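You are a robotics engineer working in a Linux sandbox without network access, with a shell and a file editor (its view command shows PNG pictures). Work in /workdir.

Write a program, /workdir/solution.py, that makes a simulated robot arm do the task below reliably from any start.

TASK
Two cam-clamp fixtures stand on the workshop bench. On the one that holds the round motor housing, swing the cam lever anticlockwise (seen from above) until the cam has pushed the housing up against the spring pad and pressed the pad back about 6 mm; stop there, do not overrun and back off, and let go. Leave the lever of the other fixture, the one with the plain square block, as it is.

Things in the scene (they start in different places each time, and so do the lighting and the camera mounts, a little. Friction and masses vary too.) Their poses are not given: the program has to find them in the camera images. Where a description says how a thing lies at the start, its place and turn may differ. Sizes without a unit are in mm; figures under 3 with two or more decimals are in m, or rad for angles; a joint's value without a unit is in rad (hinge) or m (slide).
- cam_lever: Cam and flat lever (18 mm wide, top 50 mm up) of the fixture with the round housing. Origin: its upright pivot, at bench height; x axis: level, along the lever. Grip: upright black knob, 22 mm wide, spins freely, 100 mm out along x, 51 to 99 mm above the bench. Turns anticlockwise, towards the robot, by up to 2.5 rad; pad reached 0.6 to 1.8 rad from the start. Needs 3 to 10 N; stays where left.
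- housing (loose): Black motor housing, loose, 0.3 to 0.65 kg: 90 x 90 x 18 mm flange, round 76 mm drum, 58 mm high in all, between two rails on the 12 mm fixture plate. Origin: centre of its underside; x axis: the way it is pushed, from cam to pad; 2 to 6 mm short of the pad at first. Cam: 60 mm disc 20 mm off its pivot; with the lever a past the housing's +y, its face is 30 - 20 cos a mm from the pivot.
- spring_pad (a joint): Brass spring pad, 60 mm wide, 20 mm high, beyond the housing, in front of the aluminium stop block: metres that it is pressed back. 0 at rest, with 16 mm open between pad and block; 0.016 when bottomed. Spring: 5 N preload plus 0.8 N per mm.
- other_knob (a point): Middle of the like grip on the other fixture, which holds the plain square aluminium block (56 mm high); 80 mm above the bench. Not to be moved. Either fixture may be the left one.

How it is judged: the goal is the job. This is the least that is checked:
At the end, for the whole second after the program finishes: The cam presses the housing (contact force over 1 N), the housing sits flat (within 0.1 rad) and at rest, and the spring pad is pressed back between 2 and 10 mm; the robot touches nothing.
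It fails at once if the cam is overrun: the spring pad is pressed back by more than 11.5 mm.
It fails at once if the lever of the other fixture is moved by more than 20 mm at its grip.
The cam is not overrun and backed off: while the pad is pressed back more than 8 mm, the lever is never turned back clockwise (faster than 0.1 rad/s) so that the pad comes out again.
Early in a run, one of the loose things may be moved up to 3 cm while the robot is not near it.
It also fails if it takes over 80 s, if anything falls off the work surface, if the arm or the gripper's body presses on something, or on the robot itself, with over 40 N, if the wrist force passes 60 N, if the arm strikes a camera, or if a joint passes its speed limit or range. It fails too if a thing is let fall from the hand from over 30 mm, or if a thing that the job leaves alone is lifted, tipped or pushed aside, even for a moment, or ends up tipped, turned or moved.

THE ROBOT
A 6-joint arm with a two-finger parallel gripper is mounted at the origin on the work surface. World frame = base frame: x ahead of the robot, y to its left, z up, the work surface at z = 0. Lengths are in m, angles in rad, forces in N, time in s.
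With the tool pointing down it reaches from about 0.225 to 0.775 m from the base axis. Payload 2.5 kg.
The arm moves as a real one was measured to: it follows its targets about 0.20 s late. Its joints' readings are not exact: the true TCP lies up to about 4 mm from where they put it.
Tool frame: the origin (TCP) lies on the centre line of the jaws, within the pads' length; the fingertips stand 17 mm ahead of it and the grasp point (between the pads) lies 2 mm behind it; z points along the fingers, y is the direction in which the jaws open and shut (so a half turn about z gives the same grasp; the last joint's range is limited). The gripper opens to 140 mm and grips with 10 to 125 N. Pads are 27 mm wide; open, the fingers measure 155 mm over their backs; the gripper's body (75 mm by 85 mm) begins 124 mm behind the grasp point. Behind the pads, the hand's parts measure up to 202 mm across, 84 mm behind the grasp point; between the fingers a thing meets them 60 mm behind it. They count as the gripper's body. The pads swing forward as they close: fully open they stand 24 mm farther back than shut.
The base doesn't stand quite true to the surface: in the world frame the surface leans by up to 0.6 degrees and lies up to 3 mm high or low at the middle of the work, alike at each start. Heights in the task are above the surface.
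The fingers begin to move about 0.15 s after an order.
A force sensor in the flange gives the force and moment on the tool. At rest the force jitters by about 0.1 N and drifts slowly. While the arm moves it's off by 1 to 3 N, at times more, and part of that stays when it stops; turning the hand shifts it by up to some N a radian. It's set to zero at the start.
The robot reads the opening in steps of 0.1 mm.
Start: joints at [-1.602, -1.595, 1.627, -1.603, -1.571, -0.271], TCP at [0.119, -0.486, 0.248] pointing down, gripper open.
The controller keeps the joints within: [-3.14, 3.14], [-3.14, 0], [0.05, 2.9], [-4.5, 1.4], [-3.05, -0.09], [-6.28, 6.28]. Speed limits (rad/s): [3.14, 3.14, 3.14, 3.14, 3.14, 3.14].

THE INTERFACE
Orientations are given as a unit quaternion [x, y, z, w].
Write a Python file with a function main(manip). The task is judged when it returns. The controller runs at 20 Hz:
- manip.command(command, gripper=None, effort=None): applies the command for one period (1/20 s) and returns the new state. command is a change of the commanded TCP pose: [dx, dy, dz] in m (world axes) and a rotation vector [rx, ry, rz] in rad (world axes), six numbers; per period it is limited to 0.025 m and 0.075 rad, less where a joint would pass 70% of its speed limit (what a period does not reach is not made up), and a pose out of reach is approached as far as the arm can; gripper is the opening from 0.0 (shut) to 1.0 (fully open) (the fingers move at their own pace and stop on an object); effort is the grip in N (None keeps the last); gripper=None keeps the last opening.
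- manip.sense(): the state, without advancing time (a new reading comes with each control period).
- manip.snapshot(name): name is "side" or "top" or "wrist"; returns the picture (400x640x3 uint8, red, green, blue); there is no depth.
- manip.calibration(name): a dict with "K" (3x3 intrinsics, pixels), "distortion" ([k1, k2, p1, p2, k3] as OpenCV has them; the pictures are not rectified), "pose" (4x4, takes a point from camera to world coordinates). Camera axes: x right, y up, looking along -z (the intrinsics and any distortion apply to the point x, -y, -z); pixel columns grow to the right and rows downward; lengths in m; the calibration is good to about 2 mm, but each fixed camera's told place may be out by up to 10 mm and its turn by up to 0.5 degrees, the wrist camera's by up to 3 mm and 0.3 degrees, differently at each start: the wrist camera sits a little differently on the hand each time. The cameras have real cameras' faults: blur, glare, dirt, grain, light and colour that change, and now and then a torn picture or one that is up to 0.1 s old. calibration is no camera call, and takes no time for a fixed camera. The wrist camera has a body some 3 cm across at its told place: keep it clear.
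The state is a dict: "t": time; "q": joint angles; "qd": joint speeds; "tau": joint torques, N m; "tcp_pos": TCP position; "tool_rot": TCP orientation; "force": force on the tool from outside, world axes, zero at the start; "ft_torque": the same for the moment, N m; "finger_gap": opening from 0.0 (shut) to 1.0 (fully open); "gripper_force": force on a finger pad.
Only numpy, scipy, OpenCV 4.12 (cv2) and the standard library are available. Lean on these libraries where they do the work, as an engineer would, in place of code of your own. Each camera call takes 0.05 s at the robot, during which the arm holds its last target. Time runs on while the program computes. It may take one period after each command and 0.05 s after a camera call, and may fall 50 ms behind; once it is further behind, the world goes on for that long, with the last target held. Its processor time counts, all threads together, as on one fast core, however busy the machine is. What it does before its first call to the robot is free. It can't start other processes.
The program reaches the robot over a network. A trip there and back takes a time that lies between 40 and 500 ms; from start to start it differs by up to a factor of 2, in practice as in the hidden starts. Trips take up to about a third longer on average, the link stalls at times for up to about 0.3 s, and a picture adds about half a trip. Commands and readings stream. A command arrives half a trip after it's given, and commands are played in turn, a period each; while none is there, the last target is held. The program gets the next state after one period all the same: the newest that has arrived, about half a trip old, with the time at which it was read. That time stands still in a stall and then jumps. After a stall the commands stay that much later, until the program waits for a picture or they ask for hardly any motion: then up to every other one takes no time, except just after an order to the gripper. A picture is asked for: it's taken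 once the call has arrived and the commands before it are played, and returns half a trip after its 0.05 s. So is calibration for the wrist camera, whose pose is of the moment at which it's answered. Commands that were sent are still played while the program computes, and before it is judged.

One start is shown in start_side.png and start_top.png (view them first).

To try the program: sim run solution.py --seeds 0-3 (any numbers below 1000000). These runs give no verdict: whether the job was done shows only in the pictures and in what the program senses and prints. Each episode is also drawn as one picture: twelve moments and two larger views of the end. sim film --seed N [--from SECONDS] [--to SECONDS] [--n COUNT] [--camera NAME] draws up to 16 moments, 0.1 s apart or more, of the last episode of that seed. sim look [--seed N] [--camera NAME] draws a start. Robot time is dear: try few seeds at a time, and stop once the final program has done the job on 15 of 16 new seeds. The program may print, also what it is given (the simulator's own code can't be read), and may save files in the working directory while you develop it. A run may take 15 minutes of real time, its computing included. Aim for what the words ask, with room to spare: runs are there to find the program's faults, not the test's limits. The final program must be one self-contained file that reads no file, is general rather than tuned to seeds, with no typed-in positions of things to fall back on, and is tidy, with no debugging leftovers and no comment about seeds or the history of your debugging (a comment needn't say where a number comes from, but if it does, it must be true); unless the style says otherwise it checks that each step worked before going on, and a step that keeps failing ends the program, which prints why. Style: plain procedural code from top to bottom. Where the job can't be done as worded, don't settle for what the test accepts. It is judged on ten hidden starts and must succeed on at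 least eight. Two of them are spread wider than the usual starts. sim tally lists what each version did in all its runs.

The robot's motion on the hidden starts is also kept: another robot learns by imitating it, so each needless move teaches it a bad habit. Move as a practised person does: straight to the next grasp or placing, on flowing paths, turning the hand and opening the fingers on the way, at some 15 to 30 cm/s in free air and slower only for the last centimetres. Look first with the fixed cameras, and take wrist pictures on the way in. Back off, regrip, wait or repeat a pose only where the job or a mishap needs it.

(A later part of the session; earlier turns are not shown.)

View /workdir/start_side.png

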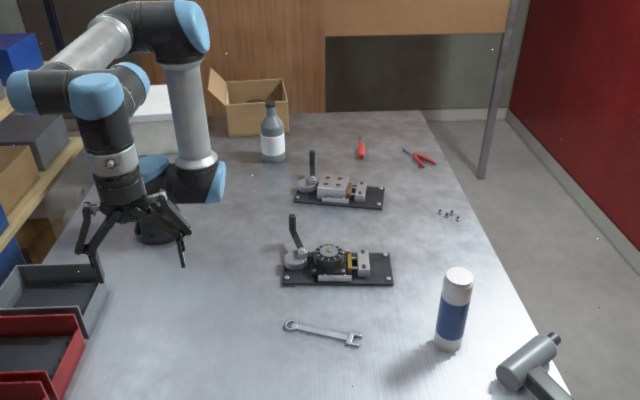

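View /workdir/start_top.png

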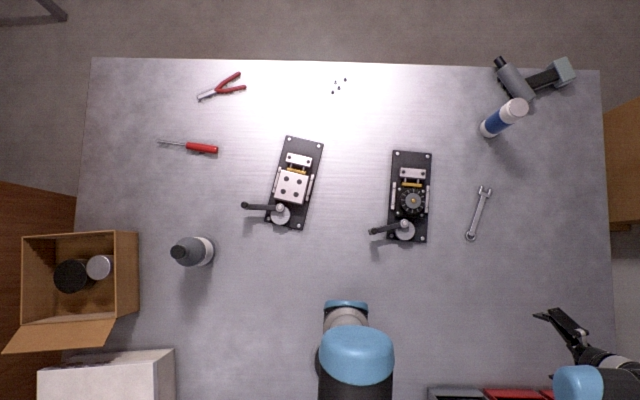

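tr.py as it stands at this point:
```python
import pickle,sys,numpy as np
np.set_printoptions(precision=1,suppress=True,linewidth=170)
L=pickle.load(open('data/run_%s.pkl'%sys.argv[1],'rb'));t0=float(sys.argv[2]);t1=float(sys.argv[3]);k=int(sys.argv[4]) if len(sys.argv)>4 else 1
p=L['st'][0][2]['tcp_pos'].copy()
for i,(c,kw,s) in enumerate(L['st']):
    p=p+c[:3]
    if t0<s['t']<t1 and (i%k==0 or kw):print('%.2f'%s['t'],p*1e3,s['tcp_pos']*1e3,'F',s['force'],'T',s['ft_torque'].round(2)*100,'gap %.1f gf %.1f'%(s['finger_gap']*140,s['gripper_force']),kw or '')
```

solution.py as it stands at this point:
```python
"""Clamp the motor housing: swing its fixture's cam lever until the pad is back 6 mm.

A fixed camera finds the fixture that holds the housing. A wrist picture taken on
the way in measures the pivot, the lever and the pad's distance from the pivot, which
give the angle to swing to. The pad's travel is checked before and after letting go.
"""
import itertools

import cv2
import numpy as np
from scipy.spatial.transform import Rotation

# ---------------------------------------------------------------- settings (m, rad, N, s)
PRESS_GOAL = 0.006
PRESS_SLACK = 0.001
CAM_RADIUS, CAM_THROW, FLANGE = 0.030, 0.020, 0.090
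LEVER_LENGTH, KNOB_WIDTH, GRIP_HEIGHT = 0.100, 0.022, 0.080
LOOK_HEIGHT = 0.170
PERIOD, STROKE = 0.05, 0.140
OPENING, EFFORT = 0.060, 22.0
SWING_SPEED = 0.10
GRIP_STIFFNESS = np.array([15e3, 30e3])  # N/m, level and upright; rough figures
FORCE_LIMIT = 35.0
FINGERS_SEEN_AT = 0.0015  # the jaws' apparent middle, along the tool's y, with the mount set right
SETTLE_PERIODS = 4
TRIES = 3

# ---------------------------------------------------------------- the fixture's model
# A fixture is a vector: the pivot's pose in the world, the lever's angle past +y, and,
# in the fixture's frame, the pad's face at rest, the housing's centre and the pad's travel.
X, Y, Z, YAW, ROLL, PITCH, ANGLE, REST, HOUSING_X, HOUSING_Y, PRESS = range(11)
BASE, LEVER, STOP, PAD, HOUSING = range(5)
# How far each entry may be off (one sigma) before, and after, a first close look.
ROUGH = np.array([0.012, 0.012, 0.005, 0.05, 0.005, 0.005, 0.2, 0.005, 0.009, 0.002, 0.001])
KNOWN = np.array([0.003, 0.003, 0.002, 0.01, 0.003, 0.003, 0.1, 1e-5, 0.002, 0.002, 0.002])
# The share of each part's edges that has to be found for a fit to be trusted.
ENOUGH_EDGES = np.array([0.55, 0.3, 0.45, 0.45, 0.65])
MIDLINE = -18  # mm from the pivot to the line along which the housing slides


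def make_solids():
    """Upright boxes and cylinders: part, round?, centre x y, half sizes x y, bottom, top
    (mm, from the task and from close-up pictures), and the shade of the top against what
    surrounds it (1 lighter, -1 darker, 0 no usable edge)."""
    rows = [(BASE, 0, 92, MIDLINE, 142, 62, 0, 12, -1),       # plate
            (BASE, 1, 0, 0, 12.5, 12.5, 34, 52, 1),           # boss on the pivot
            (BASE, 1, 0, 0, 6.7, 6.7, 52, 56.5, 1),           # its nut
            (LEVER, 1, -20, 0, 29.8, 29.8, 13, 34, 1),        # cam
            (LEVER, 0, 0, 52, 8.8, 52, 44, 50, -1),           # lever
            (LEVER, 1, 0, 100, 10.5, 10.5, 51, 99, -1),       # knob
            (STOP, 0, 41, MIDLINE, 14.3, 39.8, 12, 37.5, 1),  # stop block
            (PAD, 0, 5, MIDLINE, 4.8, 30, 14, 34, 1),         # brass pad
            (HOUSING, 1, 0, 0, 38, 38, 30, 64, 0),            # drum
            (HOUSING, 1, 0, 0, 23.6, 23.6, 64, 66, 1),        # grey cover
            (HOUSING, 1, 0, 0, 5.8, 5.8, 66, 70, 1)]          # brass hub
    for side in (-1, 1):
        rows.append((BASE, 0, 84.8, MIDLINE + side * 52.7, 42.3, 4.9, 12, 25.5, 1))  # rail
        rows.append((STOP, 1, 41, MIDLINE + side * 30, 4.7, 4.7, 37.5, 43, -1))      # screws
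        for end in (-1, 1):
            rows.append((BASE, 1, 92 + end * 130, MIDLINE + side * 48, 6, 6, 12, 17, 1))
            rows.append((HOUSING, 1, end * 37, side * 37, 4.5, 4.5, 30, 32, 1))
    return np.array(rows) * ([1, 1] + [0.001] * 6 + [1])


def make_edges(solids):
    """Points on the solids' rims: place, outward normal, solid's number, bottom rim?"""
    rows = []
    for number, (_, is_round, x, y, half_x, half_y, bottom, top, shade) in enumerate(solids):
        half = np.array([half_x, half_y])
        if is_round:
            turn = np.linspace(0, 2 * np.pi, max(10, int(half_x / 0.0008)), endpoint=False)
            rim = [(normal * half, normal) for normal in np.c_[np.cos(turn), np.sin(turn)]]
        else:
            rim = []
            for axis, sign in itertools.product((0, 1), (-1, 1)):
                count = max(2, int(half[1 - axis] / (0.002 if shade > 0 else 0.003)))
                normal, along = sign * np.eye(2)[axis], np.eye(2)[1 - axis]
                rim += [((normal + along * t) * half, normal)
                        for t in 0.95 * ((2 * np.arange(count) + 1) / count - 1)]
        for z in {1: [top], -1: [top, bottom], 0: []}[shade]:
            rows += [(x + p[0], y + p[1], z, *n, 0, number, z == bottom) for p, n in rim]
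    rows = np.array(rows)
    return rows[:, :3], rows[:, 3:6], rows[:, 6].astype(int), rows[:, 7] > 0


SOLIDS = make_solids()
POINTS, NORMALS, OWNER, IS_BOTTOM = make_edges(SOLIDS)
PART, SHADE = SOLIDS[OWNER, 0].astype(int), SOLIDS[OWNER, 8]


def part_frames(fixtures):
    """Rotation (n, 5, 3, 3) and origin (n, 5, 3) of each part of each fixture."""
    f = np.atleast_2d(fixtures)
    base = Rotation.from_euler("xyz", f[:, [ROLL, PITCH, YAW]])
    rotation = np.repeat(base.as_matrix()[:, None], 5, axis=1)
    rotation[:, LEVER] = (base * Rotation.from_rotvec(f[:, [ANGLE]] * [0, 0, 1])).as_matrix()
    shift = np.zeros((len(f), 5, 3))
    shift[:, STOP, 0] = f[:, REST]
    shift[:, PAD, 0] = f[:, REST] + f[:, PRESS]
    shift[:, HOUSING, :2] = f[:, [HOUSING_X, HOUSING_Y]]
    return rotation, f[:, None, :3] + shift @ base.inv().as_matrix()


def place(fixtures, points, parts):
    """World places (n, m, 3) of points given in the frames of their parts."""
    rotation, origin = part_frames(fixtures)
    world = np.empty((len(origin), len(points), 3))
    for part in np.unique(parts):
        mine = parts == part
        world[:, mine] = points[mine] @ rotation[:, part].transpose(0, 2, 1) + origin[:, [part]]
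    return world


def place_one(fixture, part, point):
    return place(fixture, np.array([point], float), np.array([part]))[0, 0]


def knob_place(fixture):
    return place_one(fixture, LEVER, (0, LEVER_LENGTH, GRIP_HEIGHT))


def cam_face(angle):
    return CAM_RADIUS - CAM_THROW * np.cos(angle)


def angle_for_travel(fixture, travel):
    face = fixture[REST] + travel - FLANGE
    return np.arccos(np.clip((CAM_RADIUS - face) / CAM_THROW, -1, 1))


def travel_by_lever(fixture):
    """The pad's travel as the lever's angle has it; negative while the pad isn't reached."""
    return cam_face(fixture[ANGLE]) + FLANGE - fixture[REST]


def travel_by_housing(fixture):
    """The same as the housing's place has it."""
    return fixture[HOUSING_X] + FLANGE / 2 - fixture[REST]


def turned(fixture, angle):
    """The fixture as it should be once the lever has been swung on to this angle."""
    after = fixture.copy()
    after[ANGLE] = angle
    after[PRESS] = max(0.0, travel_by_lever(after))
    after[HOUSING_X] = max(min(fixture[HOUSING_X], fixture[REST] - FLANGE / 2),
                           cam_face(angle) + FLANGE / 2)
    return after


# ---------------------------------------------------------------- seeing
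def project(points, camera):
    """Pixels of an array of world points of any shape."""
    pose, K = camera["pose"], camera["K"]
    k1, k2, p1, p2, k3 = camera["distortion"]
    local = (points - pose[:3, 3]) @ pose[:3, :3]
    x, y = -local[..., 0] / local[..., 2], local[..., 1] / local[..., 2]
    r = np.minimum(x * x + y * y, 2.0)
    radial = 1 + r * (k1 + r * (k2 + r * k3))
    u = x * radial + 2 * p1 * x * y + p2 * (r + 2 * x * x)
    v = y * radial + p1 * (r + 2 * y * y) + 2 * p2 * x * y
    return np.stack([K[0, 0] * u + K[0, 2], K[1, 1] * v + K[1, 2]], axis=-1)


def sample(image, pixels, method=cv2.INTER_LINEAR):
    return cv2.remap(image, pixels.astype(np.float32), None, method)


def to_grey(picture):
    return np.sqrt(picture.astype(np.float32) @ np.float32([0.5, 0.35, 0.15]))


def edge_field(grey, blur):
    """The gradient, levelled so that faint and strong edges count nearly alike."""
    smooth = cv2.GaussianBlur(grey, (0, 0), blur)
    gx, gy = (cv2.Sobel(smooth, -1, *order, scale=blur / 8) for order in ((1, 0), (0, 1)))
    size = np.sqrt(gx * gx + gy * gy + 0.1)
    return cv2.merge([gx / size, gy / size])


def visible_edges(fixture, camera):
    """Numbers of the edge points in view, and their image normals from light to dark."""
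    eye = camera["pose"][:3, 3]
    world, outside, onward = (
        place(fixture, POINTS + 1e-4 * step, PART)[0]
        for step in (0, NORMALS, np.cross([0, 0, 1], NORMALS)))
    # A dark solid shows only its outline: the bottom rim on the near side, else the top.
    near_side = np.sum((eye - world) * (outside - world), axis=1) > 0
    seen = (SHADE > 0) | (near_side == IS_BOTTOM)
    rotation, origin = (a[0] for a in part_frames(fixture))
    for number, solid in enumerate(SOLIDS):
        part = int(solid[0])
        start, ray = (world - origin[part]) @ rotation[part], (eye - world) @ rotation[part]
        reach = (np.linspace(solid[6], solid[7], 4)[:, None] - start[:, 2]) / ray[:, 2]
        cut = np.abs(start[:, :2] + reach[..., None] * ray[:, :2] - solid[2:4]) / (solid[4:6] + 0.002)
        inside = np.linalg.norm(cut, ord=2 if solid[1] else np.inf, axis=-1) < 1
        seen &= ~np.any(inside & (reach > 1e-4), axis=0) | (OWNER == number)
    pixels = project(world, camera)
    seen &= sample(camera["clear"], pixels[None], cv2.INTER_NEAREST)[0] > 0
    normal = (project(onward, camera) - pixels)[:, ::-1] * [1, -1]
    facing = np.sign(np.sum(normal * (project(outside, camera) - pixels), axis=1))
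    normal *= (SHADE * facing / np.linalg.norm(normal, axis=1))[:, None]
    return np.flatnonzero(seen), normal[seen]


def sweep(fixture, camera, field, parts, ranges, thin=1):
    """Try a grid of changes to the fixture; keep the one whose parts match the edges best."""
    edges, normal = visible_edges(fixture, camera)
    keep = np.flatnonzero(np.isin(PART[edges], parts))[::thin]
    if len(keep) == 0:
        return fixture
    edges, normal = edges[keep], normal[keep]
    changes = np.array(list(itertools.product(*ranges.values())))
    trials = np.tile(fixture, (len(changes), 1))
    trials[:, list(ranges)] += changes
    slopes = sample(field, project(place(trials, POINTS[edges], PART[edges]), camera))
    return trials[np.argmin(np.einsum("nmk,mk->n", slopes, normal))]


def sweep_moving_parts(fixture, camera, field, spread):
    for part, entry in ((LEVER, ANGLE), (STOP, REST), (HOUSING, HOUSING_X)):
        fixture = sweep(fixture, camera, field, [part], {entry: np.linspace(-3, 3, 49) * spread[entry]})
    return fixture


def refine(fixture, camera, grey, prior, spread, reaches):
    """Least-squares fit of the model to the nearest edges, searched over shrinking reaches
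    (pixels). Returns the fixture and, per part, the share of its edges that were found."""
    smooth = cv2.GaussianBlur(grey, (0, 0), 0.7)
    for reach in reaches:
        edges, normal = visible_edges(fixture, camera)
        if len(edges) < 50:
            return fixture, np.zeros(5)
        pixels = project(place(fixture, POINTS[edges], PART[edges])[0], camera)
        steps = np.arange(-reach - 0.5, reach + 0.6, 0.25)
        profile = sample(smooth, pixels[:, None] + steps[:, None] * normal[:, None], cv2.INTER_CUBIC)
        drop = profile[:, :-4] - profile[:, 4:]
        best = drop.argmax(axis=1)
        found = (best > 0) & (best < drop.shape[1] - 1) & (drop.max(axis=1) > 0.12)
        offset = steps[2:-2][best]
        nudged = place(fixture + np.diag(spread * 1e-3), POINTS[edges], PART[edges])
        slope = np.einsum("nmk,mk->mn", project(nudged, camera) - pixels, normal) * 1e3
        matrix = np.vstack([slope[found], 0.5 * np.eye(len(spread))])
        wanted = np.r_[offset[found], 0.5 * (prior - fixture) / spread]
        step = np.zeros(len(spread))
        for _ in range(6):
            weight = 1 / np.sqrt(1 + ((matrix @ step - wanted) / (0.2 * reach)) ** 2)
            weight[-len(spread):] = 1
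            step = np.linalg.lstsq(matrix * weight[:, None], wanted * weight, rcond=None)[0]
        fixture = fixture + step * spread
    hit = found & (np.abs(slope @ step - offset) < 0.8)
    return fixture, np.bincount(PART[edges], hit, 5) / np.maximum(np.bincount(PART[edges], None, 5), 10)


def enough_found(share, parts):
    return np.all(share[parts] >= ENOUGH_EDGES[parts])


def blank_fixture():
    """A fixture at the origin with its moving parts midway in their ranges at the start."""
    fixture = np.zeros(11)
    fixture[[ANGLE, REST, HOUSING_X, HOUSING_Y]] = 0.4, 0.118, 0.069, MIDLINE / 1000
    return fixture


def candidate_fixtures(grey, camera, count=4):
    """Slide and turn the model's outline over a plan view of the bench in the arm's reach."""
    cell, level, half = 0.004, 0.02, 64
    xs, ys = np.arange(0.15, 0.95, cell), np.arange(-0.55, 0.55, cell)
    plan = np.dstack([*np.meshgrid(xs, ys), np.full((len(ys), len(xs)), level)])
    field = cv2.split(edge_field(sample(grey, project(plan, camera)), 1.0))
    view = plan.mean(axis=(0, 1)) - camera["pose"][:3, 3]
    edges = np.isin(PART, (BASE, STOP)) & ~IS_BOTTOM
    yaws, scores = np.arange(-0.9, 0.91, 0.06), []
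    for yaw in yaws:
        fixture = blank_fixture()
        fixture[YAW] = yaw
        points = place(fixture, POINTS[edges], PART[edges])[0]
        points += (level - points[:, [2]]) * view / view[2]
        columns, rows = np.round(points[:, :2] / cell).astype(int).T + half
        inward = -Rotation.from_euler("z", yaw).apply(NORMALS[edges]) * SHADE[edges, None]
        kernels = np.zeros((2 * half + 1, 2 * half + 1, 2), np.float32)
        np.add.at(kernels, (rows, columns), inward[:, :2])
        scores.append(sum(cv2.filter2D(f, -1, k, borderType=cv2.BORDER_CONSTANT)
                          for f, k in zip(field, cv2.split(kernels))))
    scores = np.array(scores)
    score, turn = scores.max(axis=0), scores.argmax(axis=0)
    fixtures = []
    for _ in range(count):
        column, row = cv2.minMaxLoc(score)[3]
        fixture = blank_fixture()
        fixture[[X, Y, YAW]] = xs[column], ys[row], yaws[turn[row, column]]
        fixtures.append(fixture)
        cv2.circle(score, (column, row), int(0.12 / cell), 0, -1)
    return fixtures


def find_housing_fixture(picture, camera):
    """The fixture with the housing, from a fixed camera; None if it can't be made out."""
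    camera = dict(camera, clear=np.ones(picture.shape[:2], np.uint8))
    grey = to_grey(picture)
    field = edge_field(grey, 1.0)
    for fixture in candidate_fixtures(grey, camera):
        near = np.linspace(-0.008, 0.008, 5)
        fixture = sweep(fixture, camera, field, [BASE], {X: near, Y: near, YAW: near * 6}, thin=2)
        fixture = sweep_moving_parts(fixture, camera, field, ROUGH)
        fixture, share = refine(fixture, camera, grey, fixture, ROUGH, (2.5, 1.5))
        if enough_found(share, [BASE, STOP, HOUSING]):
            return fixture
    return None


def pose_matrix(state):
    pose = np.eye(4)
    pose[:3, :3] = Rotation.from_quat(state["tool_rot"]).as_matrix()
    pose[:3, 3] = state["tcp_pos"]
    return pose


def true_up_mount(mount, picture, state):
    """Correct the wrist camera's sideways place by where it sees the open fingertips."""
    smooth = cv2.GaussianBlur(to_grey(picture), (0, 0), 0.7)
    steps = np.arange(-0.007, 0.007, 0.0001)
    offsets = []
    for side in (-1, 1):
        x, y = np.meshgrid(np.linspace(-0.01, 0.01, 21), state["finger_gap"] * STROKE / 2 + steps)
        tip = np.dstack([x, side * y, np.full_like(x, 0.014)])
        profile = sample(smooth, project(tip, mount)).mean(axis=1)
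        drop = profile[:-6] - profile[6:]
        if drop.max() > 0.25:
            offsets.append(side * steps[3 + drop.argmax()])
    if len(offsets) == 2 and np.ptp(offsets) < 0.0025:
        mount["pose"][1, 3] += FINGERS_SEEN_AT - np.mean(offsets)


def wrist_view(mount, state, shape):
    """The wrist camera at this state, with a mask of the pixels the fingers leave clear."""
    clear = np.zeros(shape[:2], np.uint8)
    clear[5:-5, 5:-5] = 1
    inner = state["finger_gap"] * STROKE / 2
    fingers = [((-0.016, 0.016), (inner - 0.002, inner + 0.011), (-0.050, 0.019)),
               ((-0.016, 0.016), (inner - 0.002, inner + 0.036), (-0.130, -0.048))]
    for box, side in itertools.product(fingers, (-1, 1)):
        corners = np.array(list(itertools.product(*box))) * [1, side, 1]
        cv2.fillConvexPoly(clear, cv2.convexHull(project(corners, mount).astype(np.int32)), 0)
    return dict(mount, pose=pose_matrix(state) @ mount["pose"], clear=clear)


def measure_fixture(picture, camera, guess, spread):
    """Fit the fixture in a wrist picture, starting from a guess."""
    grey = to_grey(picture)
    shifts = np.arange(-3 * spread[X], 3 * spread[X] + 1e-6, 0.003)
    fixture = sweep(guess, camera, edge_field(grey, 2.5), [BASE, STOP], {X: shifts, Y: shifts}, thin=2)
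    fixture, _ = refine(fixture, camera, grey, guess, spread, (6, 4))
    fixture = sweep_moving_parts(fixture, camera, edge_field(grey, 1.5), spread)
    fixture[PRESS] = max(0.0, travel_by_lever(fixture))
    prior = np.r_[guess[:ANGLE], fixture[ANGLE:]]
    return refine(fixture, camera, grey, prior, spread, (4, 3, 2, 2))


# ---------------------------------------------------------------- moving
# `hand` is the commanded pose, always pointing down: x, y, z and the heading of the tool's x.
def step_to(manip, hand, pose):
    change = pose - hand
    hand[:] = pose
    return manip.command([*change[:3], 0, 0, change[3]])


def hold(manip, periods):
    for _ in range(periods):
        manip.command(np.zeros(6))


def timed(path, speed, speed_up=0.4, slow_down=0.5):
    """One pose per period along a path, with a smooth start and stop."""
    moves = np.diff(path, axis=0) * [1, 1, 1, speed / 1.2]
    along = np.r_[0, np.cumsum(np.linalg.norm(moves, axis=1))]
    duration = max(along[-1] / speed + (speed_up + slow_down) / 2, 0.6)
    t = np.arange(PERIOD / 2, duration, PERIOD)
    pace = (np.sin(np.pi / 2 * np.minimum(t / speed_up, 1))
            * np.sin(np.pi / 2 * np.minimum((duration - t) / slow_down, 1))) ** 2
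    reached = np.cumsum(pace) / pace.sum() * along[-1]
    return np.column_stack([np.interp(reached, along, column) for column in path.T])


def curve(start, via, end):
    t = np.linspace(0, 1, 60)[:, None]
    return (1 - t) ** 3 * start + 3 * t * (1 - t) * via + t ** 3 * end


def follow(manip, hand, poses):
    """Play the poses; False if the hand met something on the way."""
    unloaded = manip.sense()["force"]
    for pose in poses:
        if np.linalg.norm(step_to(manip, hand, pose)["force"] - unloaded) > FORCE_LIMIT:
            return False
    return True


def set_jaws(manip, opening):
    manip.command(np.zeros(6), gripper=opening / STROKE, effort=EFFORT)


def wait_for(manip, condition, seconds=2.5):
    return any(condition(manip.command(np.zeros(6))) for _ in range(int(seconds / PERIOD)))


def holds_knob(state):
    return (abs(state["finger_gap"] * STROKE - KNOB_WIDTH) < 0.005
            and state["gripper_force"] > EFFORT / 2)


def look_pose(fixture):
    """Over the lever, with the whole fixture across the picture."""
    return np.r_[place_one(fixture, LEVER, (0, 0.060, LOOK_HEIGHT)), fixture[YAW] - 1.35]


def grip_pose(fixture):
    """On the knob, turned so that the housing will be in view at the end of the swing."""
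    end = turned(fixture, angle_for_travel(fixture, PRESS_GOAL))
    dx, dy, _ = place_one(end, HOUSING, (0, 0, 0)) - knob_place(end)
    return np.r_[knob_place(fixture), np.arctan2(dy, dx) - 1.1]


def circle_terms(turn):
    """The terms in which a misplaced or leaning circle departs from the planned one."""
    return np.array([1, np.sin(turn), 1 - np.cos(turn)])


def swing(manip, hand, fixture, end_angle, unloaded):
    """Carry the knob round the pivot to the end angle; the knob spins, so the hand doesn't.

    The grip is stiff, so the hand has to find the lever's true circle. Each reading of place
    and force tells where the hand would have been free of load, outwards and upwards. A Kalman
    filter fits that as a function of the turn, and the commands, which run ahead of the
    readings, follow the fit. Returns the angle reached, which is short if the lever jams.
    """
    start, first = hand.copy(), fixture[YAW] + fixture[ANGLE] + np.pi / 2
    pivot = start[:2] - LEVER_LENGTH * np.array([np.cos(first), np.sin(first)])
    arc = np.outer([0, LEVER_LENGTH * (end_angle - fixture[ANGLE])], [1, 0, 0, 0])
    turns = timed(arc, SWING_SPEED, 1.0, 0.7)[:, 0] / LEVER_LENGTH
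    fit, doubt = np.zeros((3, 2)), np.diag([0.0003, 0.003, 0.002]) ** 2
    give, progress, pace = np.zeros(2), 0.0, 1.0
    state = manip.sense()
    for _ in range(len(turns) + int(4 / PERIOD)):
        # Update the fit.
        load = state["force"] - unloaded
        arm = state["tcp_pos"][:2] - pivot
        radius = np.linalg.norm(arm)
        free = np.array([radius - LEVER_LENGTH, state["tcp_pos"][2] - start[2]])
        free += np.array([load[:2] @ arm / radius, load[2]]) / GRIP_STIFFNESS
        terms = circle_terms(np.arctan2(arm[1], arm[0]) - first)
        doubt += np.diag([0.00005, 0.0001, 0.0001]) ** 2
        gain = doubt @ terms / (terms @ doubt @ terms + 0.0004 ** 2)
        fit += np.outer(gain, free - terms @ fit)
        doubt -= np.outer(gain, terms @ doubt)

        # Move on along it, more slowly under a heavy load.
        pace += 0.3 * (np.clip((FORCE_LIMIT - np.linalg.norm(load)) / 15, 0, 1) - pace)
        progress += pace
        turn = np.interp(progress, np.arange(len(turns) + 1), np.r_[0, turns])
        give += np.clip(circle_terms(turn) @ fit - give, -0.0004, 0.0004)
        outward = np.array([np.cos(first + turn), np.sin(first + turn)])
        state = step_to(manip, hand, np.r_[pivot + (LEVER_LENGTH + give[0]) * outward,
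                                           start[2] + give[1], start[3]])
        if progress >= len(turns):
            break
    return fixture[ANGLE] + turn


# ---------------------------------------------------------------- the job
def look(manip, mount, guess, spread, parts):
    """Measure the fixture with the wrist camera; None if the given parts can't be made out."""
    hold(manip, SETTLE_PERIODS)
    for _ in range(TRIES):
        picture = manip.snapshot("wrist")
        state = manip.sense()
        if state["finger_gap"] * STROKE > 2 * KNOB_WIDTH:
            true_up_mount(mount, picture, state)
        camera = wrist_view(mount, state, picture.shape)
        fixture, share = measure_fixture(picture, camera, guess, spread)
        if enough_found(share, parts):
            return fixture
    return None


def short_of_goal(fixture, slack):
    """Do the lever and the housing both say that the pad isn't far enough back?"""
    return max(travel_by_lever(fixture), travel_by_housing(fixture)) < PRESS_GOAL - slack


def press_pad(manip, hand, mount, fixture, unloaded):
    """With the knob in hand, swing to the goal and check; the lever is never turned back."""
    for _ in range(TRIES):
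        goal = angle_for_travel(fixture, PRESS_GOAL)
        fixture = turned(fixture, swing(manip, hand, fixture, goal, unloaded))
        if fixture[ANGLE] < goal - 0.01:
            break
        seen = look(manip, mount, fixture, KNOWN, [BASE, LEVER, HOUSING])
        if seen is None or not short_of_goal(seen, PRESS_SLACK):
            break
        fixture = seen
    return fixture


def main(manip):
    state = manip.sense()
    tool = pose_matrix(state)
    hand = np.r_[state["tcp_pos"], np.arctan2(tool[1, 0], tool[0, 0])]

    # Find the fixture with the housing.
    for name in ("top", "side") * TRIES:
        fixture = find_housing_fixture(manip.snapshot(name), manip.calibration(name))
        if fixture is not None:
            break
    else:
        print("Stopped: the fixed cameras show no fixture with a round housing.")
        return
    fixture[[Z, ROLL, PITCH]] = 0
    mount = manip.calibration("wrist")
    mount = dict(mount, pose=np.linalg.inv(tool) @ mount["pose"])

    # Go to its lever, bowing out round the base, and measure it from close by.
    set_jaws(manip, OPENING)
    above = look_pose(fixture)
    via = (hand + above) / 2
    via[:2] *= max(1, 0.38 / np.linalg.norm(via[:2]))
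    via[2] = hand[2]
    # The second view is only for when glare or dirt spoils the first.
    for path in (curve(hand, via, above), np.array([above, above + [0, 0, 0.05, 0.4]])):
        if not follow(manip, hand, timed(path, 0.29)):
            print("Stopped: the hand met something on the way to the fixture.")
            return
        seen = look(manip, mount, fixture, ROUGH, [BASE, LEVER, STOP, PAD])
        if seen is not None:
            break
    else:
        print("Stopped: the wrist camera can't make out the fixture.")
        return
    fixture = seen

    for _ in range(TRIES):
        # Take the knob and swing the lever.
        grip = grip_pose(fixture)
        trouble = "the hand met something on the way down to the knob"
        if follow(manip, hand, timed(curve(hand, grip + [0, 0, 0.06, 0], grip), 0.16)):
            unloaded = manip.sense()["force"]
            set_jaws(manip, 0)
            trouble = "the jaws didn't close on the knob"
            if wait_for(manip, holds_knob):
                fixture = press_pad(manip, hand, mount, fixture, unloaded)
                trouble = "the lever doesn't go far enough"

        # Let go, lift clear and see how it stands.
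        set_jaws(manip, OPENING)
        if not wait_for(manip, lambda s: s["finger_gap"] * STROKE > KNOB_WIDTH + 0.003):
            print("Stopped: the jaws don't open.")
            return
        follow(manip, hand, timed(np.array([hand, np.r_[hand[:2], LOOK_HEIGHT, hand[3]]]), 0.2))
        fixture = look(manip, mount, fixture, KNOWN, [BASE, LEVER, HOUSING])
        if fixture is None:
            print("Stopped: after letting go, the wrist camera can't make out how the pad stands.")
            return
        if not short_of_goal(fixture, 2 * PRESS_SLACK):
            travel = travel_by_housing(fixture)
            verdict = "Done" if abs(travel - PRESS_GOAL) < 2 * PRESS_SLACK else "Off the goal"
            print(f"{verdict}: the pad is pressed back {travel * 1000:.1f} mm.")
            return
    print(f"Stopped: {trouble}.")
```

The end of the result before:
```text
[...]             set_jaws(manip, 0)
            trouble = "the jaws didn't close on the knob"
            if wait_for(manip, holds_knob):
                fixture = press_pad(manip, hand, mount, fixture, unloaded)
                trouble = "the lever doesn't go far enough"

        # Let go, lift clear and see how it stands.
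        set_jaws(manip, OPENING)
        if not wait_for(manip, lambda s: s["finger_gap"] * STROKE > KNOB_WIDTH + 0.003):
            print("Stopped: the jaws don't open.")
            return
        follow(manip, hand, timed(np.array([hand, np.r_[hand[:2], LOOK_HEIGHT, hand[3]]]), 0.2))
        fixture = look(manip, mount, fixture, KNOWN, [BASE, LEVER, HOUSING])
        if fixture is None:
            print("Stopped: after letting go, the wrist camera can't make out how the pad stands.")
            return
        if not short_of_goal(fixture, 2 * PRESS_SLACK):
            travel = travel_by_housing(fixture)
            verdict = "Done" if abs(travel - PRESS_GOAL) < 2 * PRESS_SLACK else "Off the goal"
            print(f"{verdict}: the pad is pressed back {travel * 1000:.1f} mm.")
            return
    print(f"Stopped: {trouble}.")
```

```bash
cd /workdir; python3 tr.py 93e3f 5.9 10.2 2
```

```text
5.95 [ 378.1 -120.1   78.9] [ 378.  -120.1   80.1] F [-0.1 -0.   0.5] T [-4.  0. -1.] gap 52.1 gf 0.0 
6.05 [ 378.1 -120.1   78.9] [ 378.  -120.1   79.4] F [-0.1  0.   0.8] T [-4.  1. -0.] gap 27.3 gf 0.0 
6.15 [ 378.  -120.1   79.1] [ 378.1 -120.2   79.3] F [-2.3  2.4  8.5] T [65. 93.  2.] gap 20.7 gf 24.8 
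6.25 [ 377.8 -120.1   79.3] [ 378.1 -120.2   79.3] F [-2.8  2.7  9.8] T [ 76. 110.   0.] gap 20.7 gf 24.9 
6.35 [ 376.9 -120.4   79.4] [ 378.1 -120.2   79.2] F [-2.9  2.6 10.4] T [ 81. 117.  -1.] gap 20.7 gf 25.0 
6.45 [ 374.9 -121.2   79.4] [ 378.1 -120.2   79.2] F [-3.2  2.8 10.5] T [ 82. 119.  -1.] gap 20.7 gf 25.0 
6.55 [ 371.7 -122.6   79.5] [ 378.1 -120.2   79.2] F [-3.   2.9 10.5] T [ 82. 120.   0.] gap 20.7 gf 25.0 
6.65 [ 367.2 -124.8   79.5] [ 378.1 -120.1   79.3] F [-2.3  2.1  8.4] T [63. 93.  0.] gap 20.7 gf 24.9 
6.75 [ 361.5 -128.    79.5] [ 378.  -120.2   79.4] F [0.1 1.  4.3] T [22. 16.  0.] gap 20.7 gf 24.5 
6.85 [ 354.9 -132.4   79.5] [ 377.8 -120.2   79.4] F [3.3 0.1 0.5] T [  2. -91.   1.] gap 20.7 gf 24.2 
6.95 [ 347.9 -138.    79.4] [ 376.6 -120.7   79.5] F [ 3.3 -0.1 -1. ] T [ -4. -94.  -0.] gap 20.7 gf 24.2 
7.05 [ 340.9 -144.8   79.4] [ 374.5 -121.5   79.5] F [ 3.4  0.9 -0.9] T [  5. -95.   2.] gap 20.7 gf 24.1 
7.15 [ 334.4 -152.4   79.3] [ 371.2 -122.9   79.5] F [ 3.5  1.3 -0.6] T [ 32. -87.   3.] gap 20.7 gf 24.1 
7.25 [ 328.6 -160.5   79.2] [ 366.7 -125.1   79.5] F [ 2.8  3.1 -0.1] T [ 79. -65.   2.] gap 20.7 gf 24.2 
7.35 [ 323.2 -169.    79.4] [ 361.1 -128.3   79.5] F [2.  5.4 2.9] T [151. -22.   3.] gap 20.7 gf 24.4 
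7.45 [ 318.8 -178.1   79.7] [ 354.7 -132.6   79.5] F [-0.1  8.2  7.2] T [244.  53.   4.] gap 20.7 gf 24.8 
7.55 [ 315.3 -187.6   80.1] [ 347.9 -138.    79.5] F [-3.5 11.5 12.8] T [348. 163.   2.] gap 20.7 gf 25.3 
7.65 [ 312.8 -197.2   80.5] [ 341.  -144.6   79.4] F [-8.3 12.7 19.1] T [429. 294.   5.] gap 20.7 gf 25.8 
7.75 [ 311.6 -205.2   80.8] [ 334.6 -152.1   79.5] F [-10.8  13.9  24.4] T [448. 397.   4.] gap 20.7 gf 26.1 
7.85 [ 311.3 -210.6   81. ] [ 328.7 -160.2   79.6] F [-12.   12.5  23.6] T [383. 404.   3.] gap 20.7 gf 26.1 
7.95 [ 311.4 -214.6   81. ] [ 323.6 -168.9   79.7] F [-9.5  9.5 16.5] T [276. 316.   3.] gap 20.7 gf 25.5 
8.05 [ 311.9 -218.7   80.7] [ 319.4 -178.    79.9] F [-4.   6.4  8.8] T [187. 161.   1.] gap 20.7 gf 24.9 
8.15 [ 312.6 -221.9   80.4] [ 316.1 -187.2   80. ] F [0.8 4.2 0.1] T [117.  -8.   2.] gap 20.7 gf 24.2 
8.25 [ 313.2 -223.7   80. ] [ 314.  -195.8   80.2] F [ 4.8  4.2 -5.4] T [ 130. -155.    3.] gap 20.7 gf 23.7 
8.35 [ 313.5 -224.2   79.9] [ 312.8 -202.8   80.3] F [  8.5   4.7 -10.5] T [ 134. -262.    3.] gap 20.7 gf 23.5 
8.45 [ 313.5 -224.2   79.8] [ 312.3 -208.3   80.3] F [  9.1   5.4 -11.1] T [ 154. -294.    3.] gap 20.7 gf 23.4 
8.55 [ 313.5 -224.2   79.8] [ 312.2 -213.    80.2] F [ 6.8  6.3 -8.2] T [ 178. -229.    1.] gap 20.7 gf 23.6 
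9.41 [ 313.5 -224.2   79.8] [ 313.2 -224.    79.9] F [-5.6  6.1 11.1] T [176. 201.   1.] gap 20.7 gf 25.0 {'gripper': 0.4285714285714285, 'effort': 22.0}
9.51 [ 313.5 -224.2   79.8] [ 313.2 -224.    79.9] F [-5.8  6.  11.1] T [177. 203.   0.] gap 20.7 gf 25.0 
9.61 [ 313.5 -224.2   79.8] [ 313.2 -224.    79.9] F [-5.5  5.9 11. ] T [177. 202.   1.] gap 20.7 gf 25.0 
9.71 [ 313.5 -224.2   79.8] [ 313.2 -224.    79.9] F [-5.8  6.1 11.1] T [177. 203.   2.] gap 20.7 gf 25.0 
9.81 [ 313.5 -224.2   79.8] [ 313.2 -224.    79.9] F [-5.7  5.9 11.1] T [178. 202.   1.] gap 20.7 gf 25.0 
9.91 [ 313.5 -224.2   79.8] [ 313.2 -224.    79.9] F [-5.8  6.1 11.2] T [179. 203.   1.] gap 20.7 gf 25.0 
10.01 [ 313.5 -224.2   79.9] [ 313.5 -224.2   79.9] F [-0.3  0.7  0.4] T [-2. -1.  2.] gap 41.0 gf 0.0 
10.11 [ 313.5 -224.2   83. ] [ 313.5 -224.2   79.8] F [0.  0.6 0.3] T [-3.  0.  1.] gap 59.7 gf 0.0
```

```bash
cd /workdir; sed -i 's|"""Pixels of an array of world points of any shape."""|"""Pixels of world points of any shape (cv2.projectPoints without its costly Jacobian)."""|' solution.py; sim run solution.py --seeds 2000-2007
```

```text
seed 2000: ran (12.61 s, 0.39 s of it while the program computed)
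  peaks (forces smoothed over 0.04 s; joint_speed as a share of its limit): {'wrist_N': 12.32, 'joint_speed': 0.23}
  printed:
    Done: the pad is pressed back 5.8 mm.
seed 2001: ran (13.5 s, 0.57 s of it while the program computed)
  peaks (forces smoothed over 0.04 s; joint_speed as a share of its limit): {'wrist_N': 21.51, 'joint_speed': 0.21}
  printed:
    Done: the pad is pressed back 5.7 mm.
seed 2002: ran (12.17 s, 0.54 s of it while the program computed)
  peaks (forces smoothed over 0.04 s; joint_speed as a share of its limit): {'wrist_N': 11.1, 'joint_speed': 0.21}
  printed:
    Done: the pad is pressed back 5.8 mm.
seed 2003: ran (14.41 s, 0.63 s of it while the program computed)
  peaks (forces smoothed over 0.04 s; joint_speed as a share of its limit): {'wrist_N': 14.61, 'joint_speed': 0.23}
  printed:
    Done: the pad is pressed back 6.1 mm.
seed 2004: ran (12.56 s, 0.53 s of it while the program computed)
  peaks (forces smoothed over 0.04 s; joint_speed as a share of its limit): {'wrist_N': 26.07, 'joint_speed': 0.28}
  printed:
    Done: the pad is pressed back 5.9 mm.
seed 2005: ran (13.18 s, 0.53 s of it while the program computed)
  peaks (forces smoothed over 0.04 s; joint_speed as a share of its limit): {'wrist_N': 13.59, 'joint_speed': 0.25}
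  printed:
    Done: the pad is pressed back 5.6 mm.
seed 2006: ran (14.96 s, 0.57 s of it while the program computed)
  peaks (forces smoothed over 0.04 s; joint_speed as a share of its limit): {'wrist_N': 11.16, 'joint_speed': 0.26}
  printed:
    Done: the pad is pressed back 5.7 mm.
seed 2007: ran (13.23 s, 0.62 s of it while the program computed)
  peaks (forces smoothed over 0.04 s; joint_speed as a share of its limit): {'wrist_N': 12.76, 'joint_speed': 0.25}
  printed:
    Done: the pad is pressed back 5.5 mm.
seed 2000 drawn, picture: /workdir/pics/film_37_2000.png
seed 2001 drawn, picture: /workdir/pics/film_37_2001.png
seed 2002 drawn, picture: /workdir/pics/film_37_2002.png
seed 2003 drawn, picture: /workdir/pics/film_37_2003.png
seed 2004 drawn, picture: /workdir/pics/film_37_2004.png
seed 2005 drawn, picture: /workdir/pics/film_37_2005.png
seed 2006 drawn, picture: /workdir/pics/film_37_2006.png
seed 2007 drawn, picture: /workdir/pics/film_37_2007.png
8 run
```

```bash
cd /workdir; sim run solution.py --seeds 2008-2015; python3 - <<'E'
import cv2,glob
T=[]
for s in range(2000,2016):
    im=cv2.imread(glob.glob(f'pics/film_*_{s}.png')[0])[675:]
    t=cv2.hconcat([im[:300,:400],cv2.resize(im[40:340,750:1050],(300,300))]);cv2.putText(t,str(s),(320,20),0,.7,(0,255,0),2);T.append(t)
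cv2.imwrite('t.png',cv2.vconcat([cv2.hconcat(T[i:i+3]+[T[0]*0]*(3-len(T[i:i+3]))) for i in range(0,16,3)]))
E
sim tally
```

View /workdir/t.png

```text
seed 2008: ran (12.85 s, 0.54 s of it while the program computed)
  peaks (forces smoothed over 0.04 s; joint_speed as a share of its limit): {'wrist_N': 13.84, 'joint_speed': 0.31}
  printed:
    Done: the pad is pressed back 5.9 mm.
seed 2009: ran (13.42 s, 0.38 s of it while the program computed)
  peaks (forces smoothed over 0.04 s; joint_speed as a share of its limit): {'wrist_N': 7.17, 'joint_speed': 0.28}
  printed:
    Done: the pad is pressed back 5.6 mm.
seed 2010: ran (13.74 s, 0.53 s of it while the program computed)
  peaks (forces smoothed over 0.04 s; joint_speed as a share of its limit): {'wrist_N': 8.09, 'joint_speed': 0.27}
  printed:
    Done: the pad is pressed back 5.7 mm.
seed 2011: ran (13.45 s, 0.36 s of it while the program computed)
  peaks (forces smoothed over 0.04 s; joint_speed as a share of its limit): {'wrist_N': 15.01, 'joint_speed': 0.26}
  printed:
    Done: the pad is pressed back 5.9 mm.
seed 2012: ran (14.21 s, 0.5 s of it while the program computed)
  peaks (forces smoothed over 0.04 s; joint_speed as a share of its limit): {'wrist_N': 16.43, 'joint_speed': 0.27}
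  printed:
    Done: the pad is pressed back 5.8 mm.
seed 2013: ran (12.93 s, 0.45 s of it while the program computed)
  peaks (forces smoothed over 0.04 s; joint_speed as a share of its limit): {'wrist_N': 11.77, 'joint_speed': 0.19}
  printed:
    Done: the pad is pressed back 5.7 mm.
seed 2014: ran (14.96 s, 0.83 s of it while the program computed)
  peaks (forces smoothed over 0.04 s; joint_speed as a share of its limit): {'wrist_N': 9.5, 'joint_speed': 0.26}
  printed:
    Done: the pad is pressed back 6.0 mm.
seed 2015: ran (13.6 s, 0.62 s of it while the program computed)
  peaks (forces smoothed over 0.04 s; joint_speed as a share of its limit): {'wrist_N': 15.05, 'joint_speed': 0.26}
  printed:
    Done: the pad is pressed back 5.9 mm.
seed 2008 drawn, picture: /workdir/pics/film_45_2008.png
seed 2009 drawn, picture: /workdir/pics/film_45_2009.png
seed 2010 drawn, picture: /workdir/pics/film_45_2010.png
seed 2011 drawn, picture: /workdir/pics/film_45_2011.png
seed 2012 drawn, picture: /workdir/pics/film_45_2012.png
seed 2013 drawn, picture: /workdir/pics/film_45_2013.png
seed 2014 drawn, picture: /workdir/pics/film_45_2014.png
seed 2015 drawn, picture: /workdir/pics/film_45_2015.png
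8 run
version 1, cap.py: 8 runs, on seeds 0-7; peak wrist force 0 N, highest fall 0 mm, largest shift of a thing to be left alone 0 mm
version 2, survey.py: 1 runs, on seeds 2; peak wrist force 1 N, highest fall 0 mm, largest shift of a thing to be left alone 0 mm
version 3, dev.py: 2 runs, on seeds 0-1; peak wrist force 62 N, highest fall 0 mm, largest shift of a thing to be left alone 0 mm
version 4, dev.py: 2 runs, on seeds 0-1; peak wrist force 26 N, highest fall 0 mm, largest shift of a thing to be left alone 0 mm
version 5, dev.py: 6 runs, on seeds 2-7; peak wrist force 20 N, highest fall 0 mm, largest shift of a thing to be left alone 0 mm
version 6, tear.py: 1 runs, on seeds 8; peak wrist force 0 N, highest fall 0 mm, largest shift of a thing to be left alone 0 mm
version 7, f1.py: 1 runs, on seeds 151; peak wrist force 56 N, highest fall 0 mm, largest shift of a thing to be left alone 0 mm
version 8, f2.py: 1 runs, on seeds 147; peak wrist force 15 N, highest fall 0 mm, largest shift of a thing to be left alone 0 mm
version 9, dev.py: 3 runs, on seeds 105,133,156; peak wrist force 21 N, highest fall 0 mm, largest shift of a thing to be left alone 0 mm
version 10, dev.py: 4 runs, on seeds 0-1,105,151; peak wrist force 30 N, highest fall 0 mm, largest shift of a thing to be left alone 0 mm
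version 11, solution.py as it stands: 16 runs, on seeds 2000-2015; peak wrist force 26 N, highest fall 0 mm, largest shift of a thing to be left alone 0 mm
```

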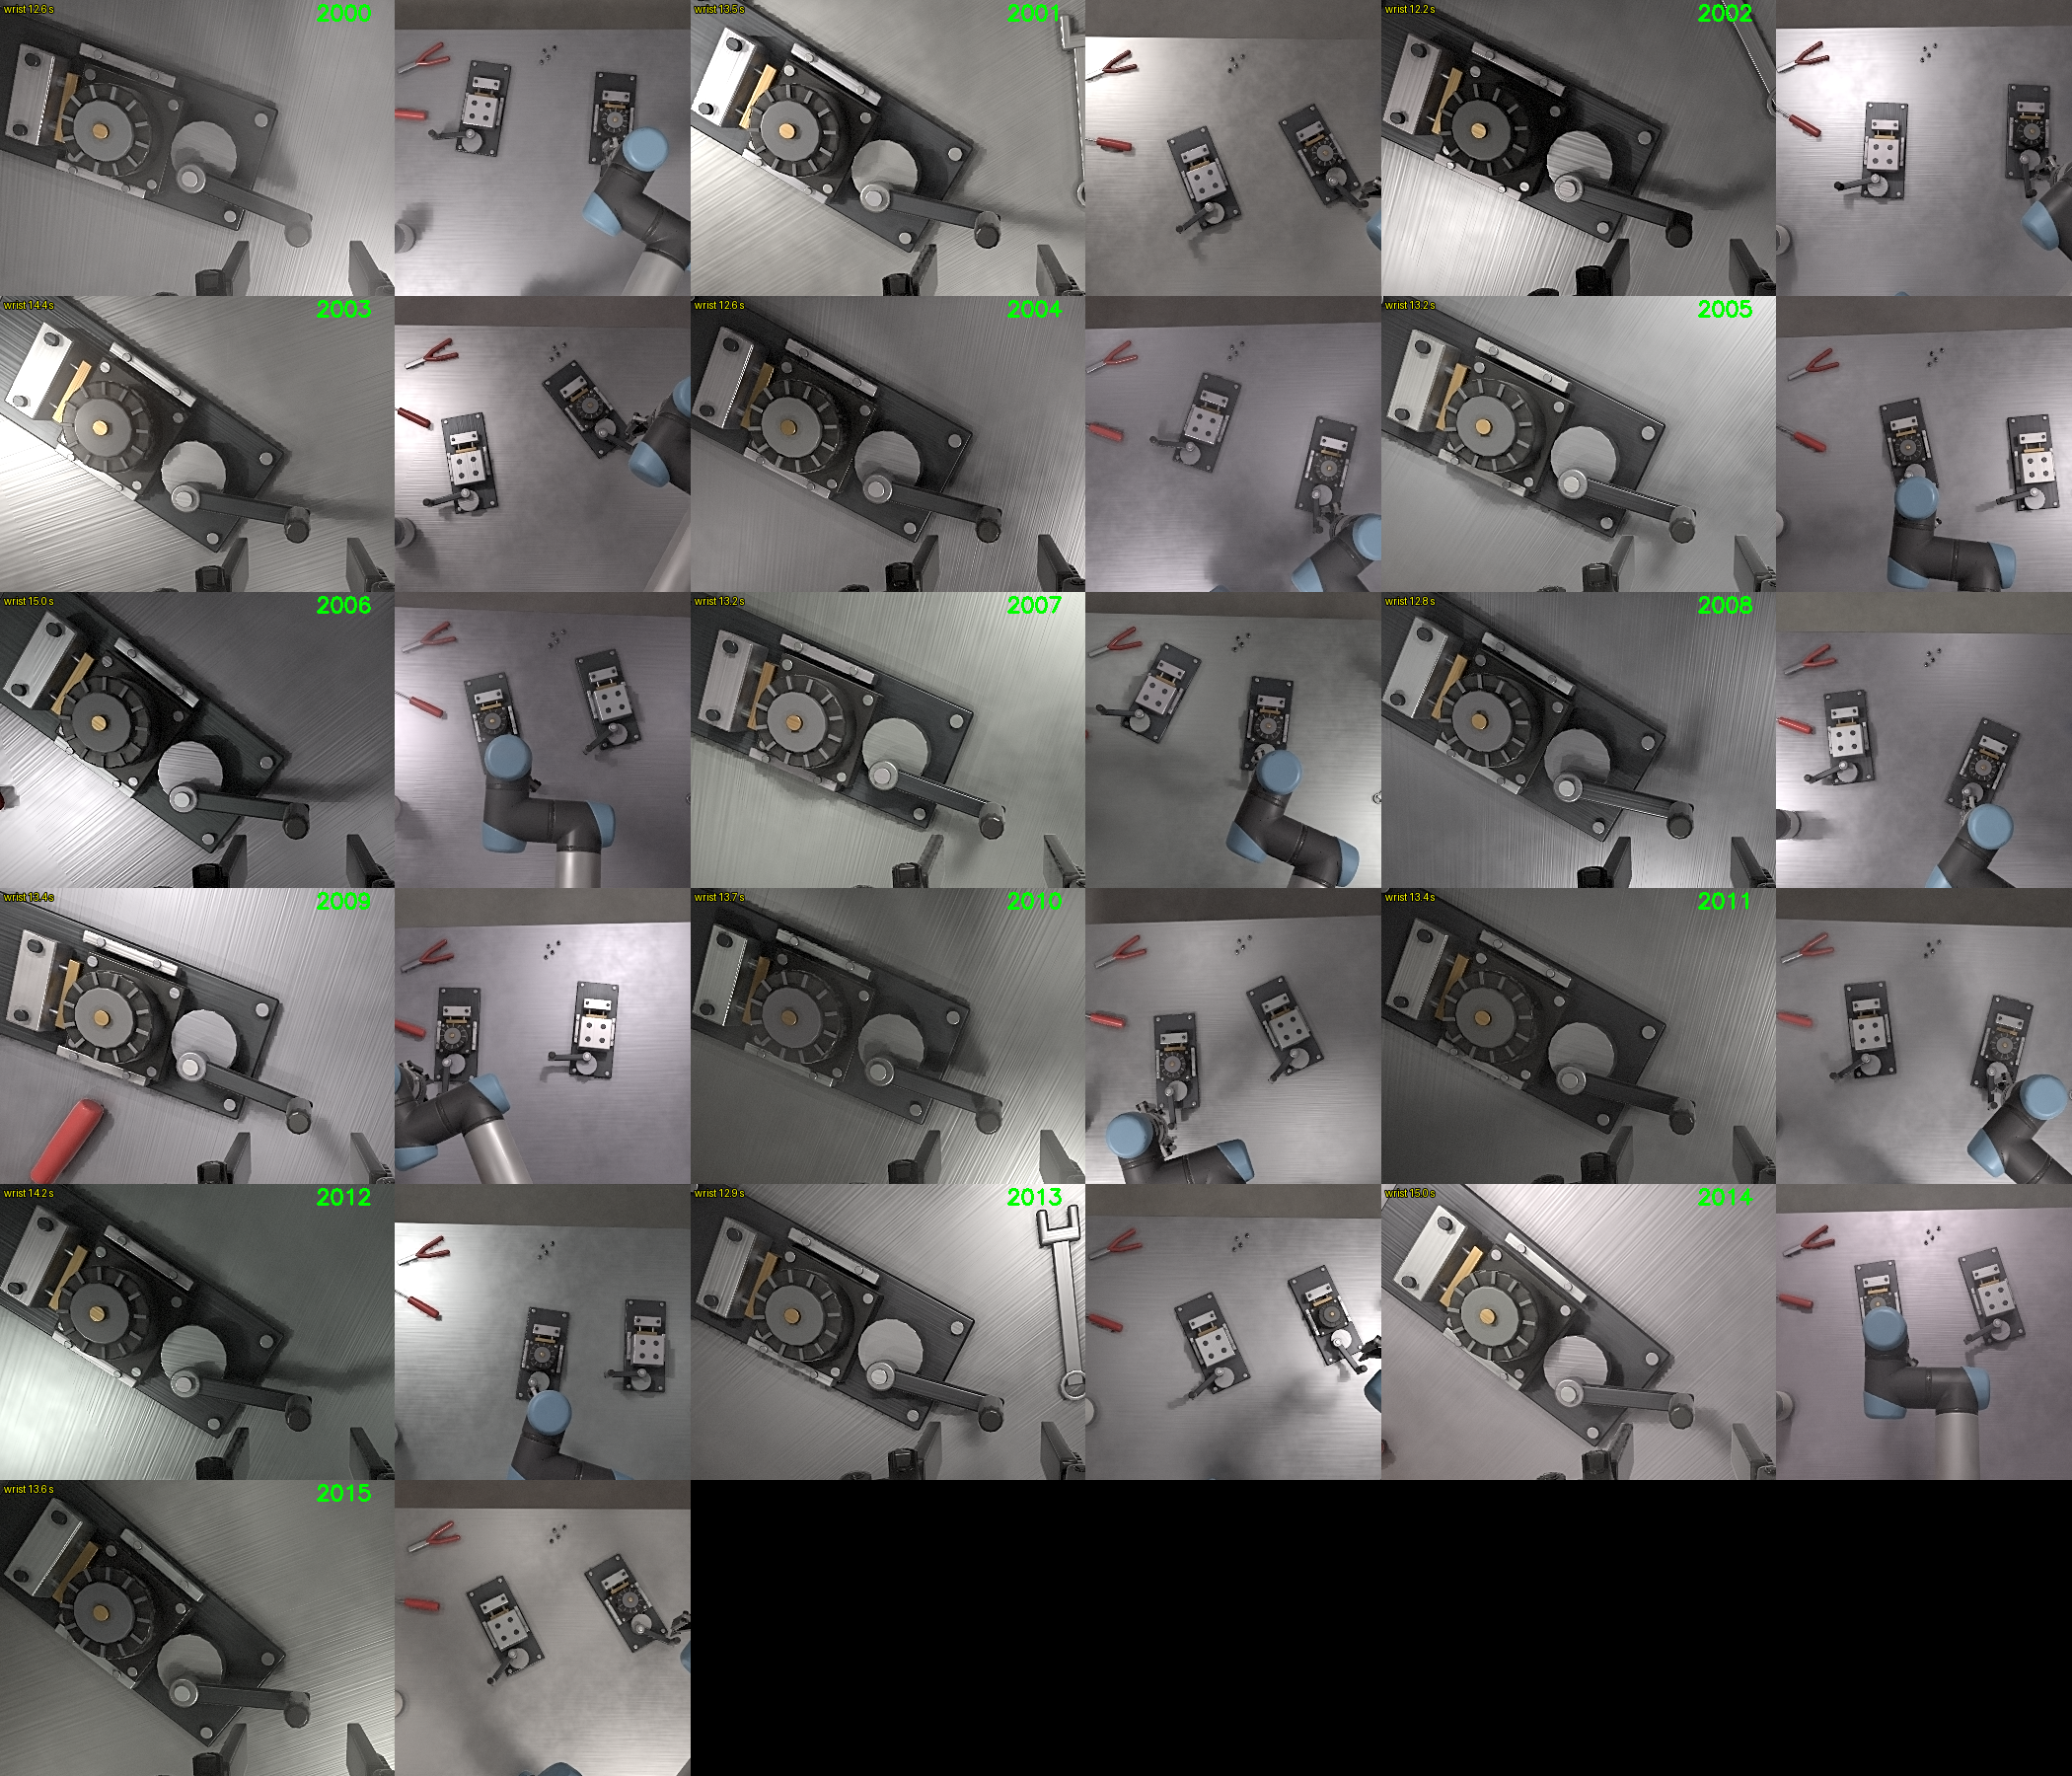

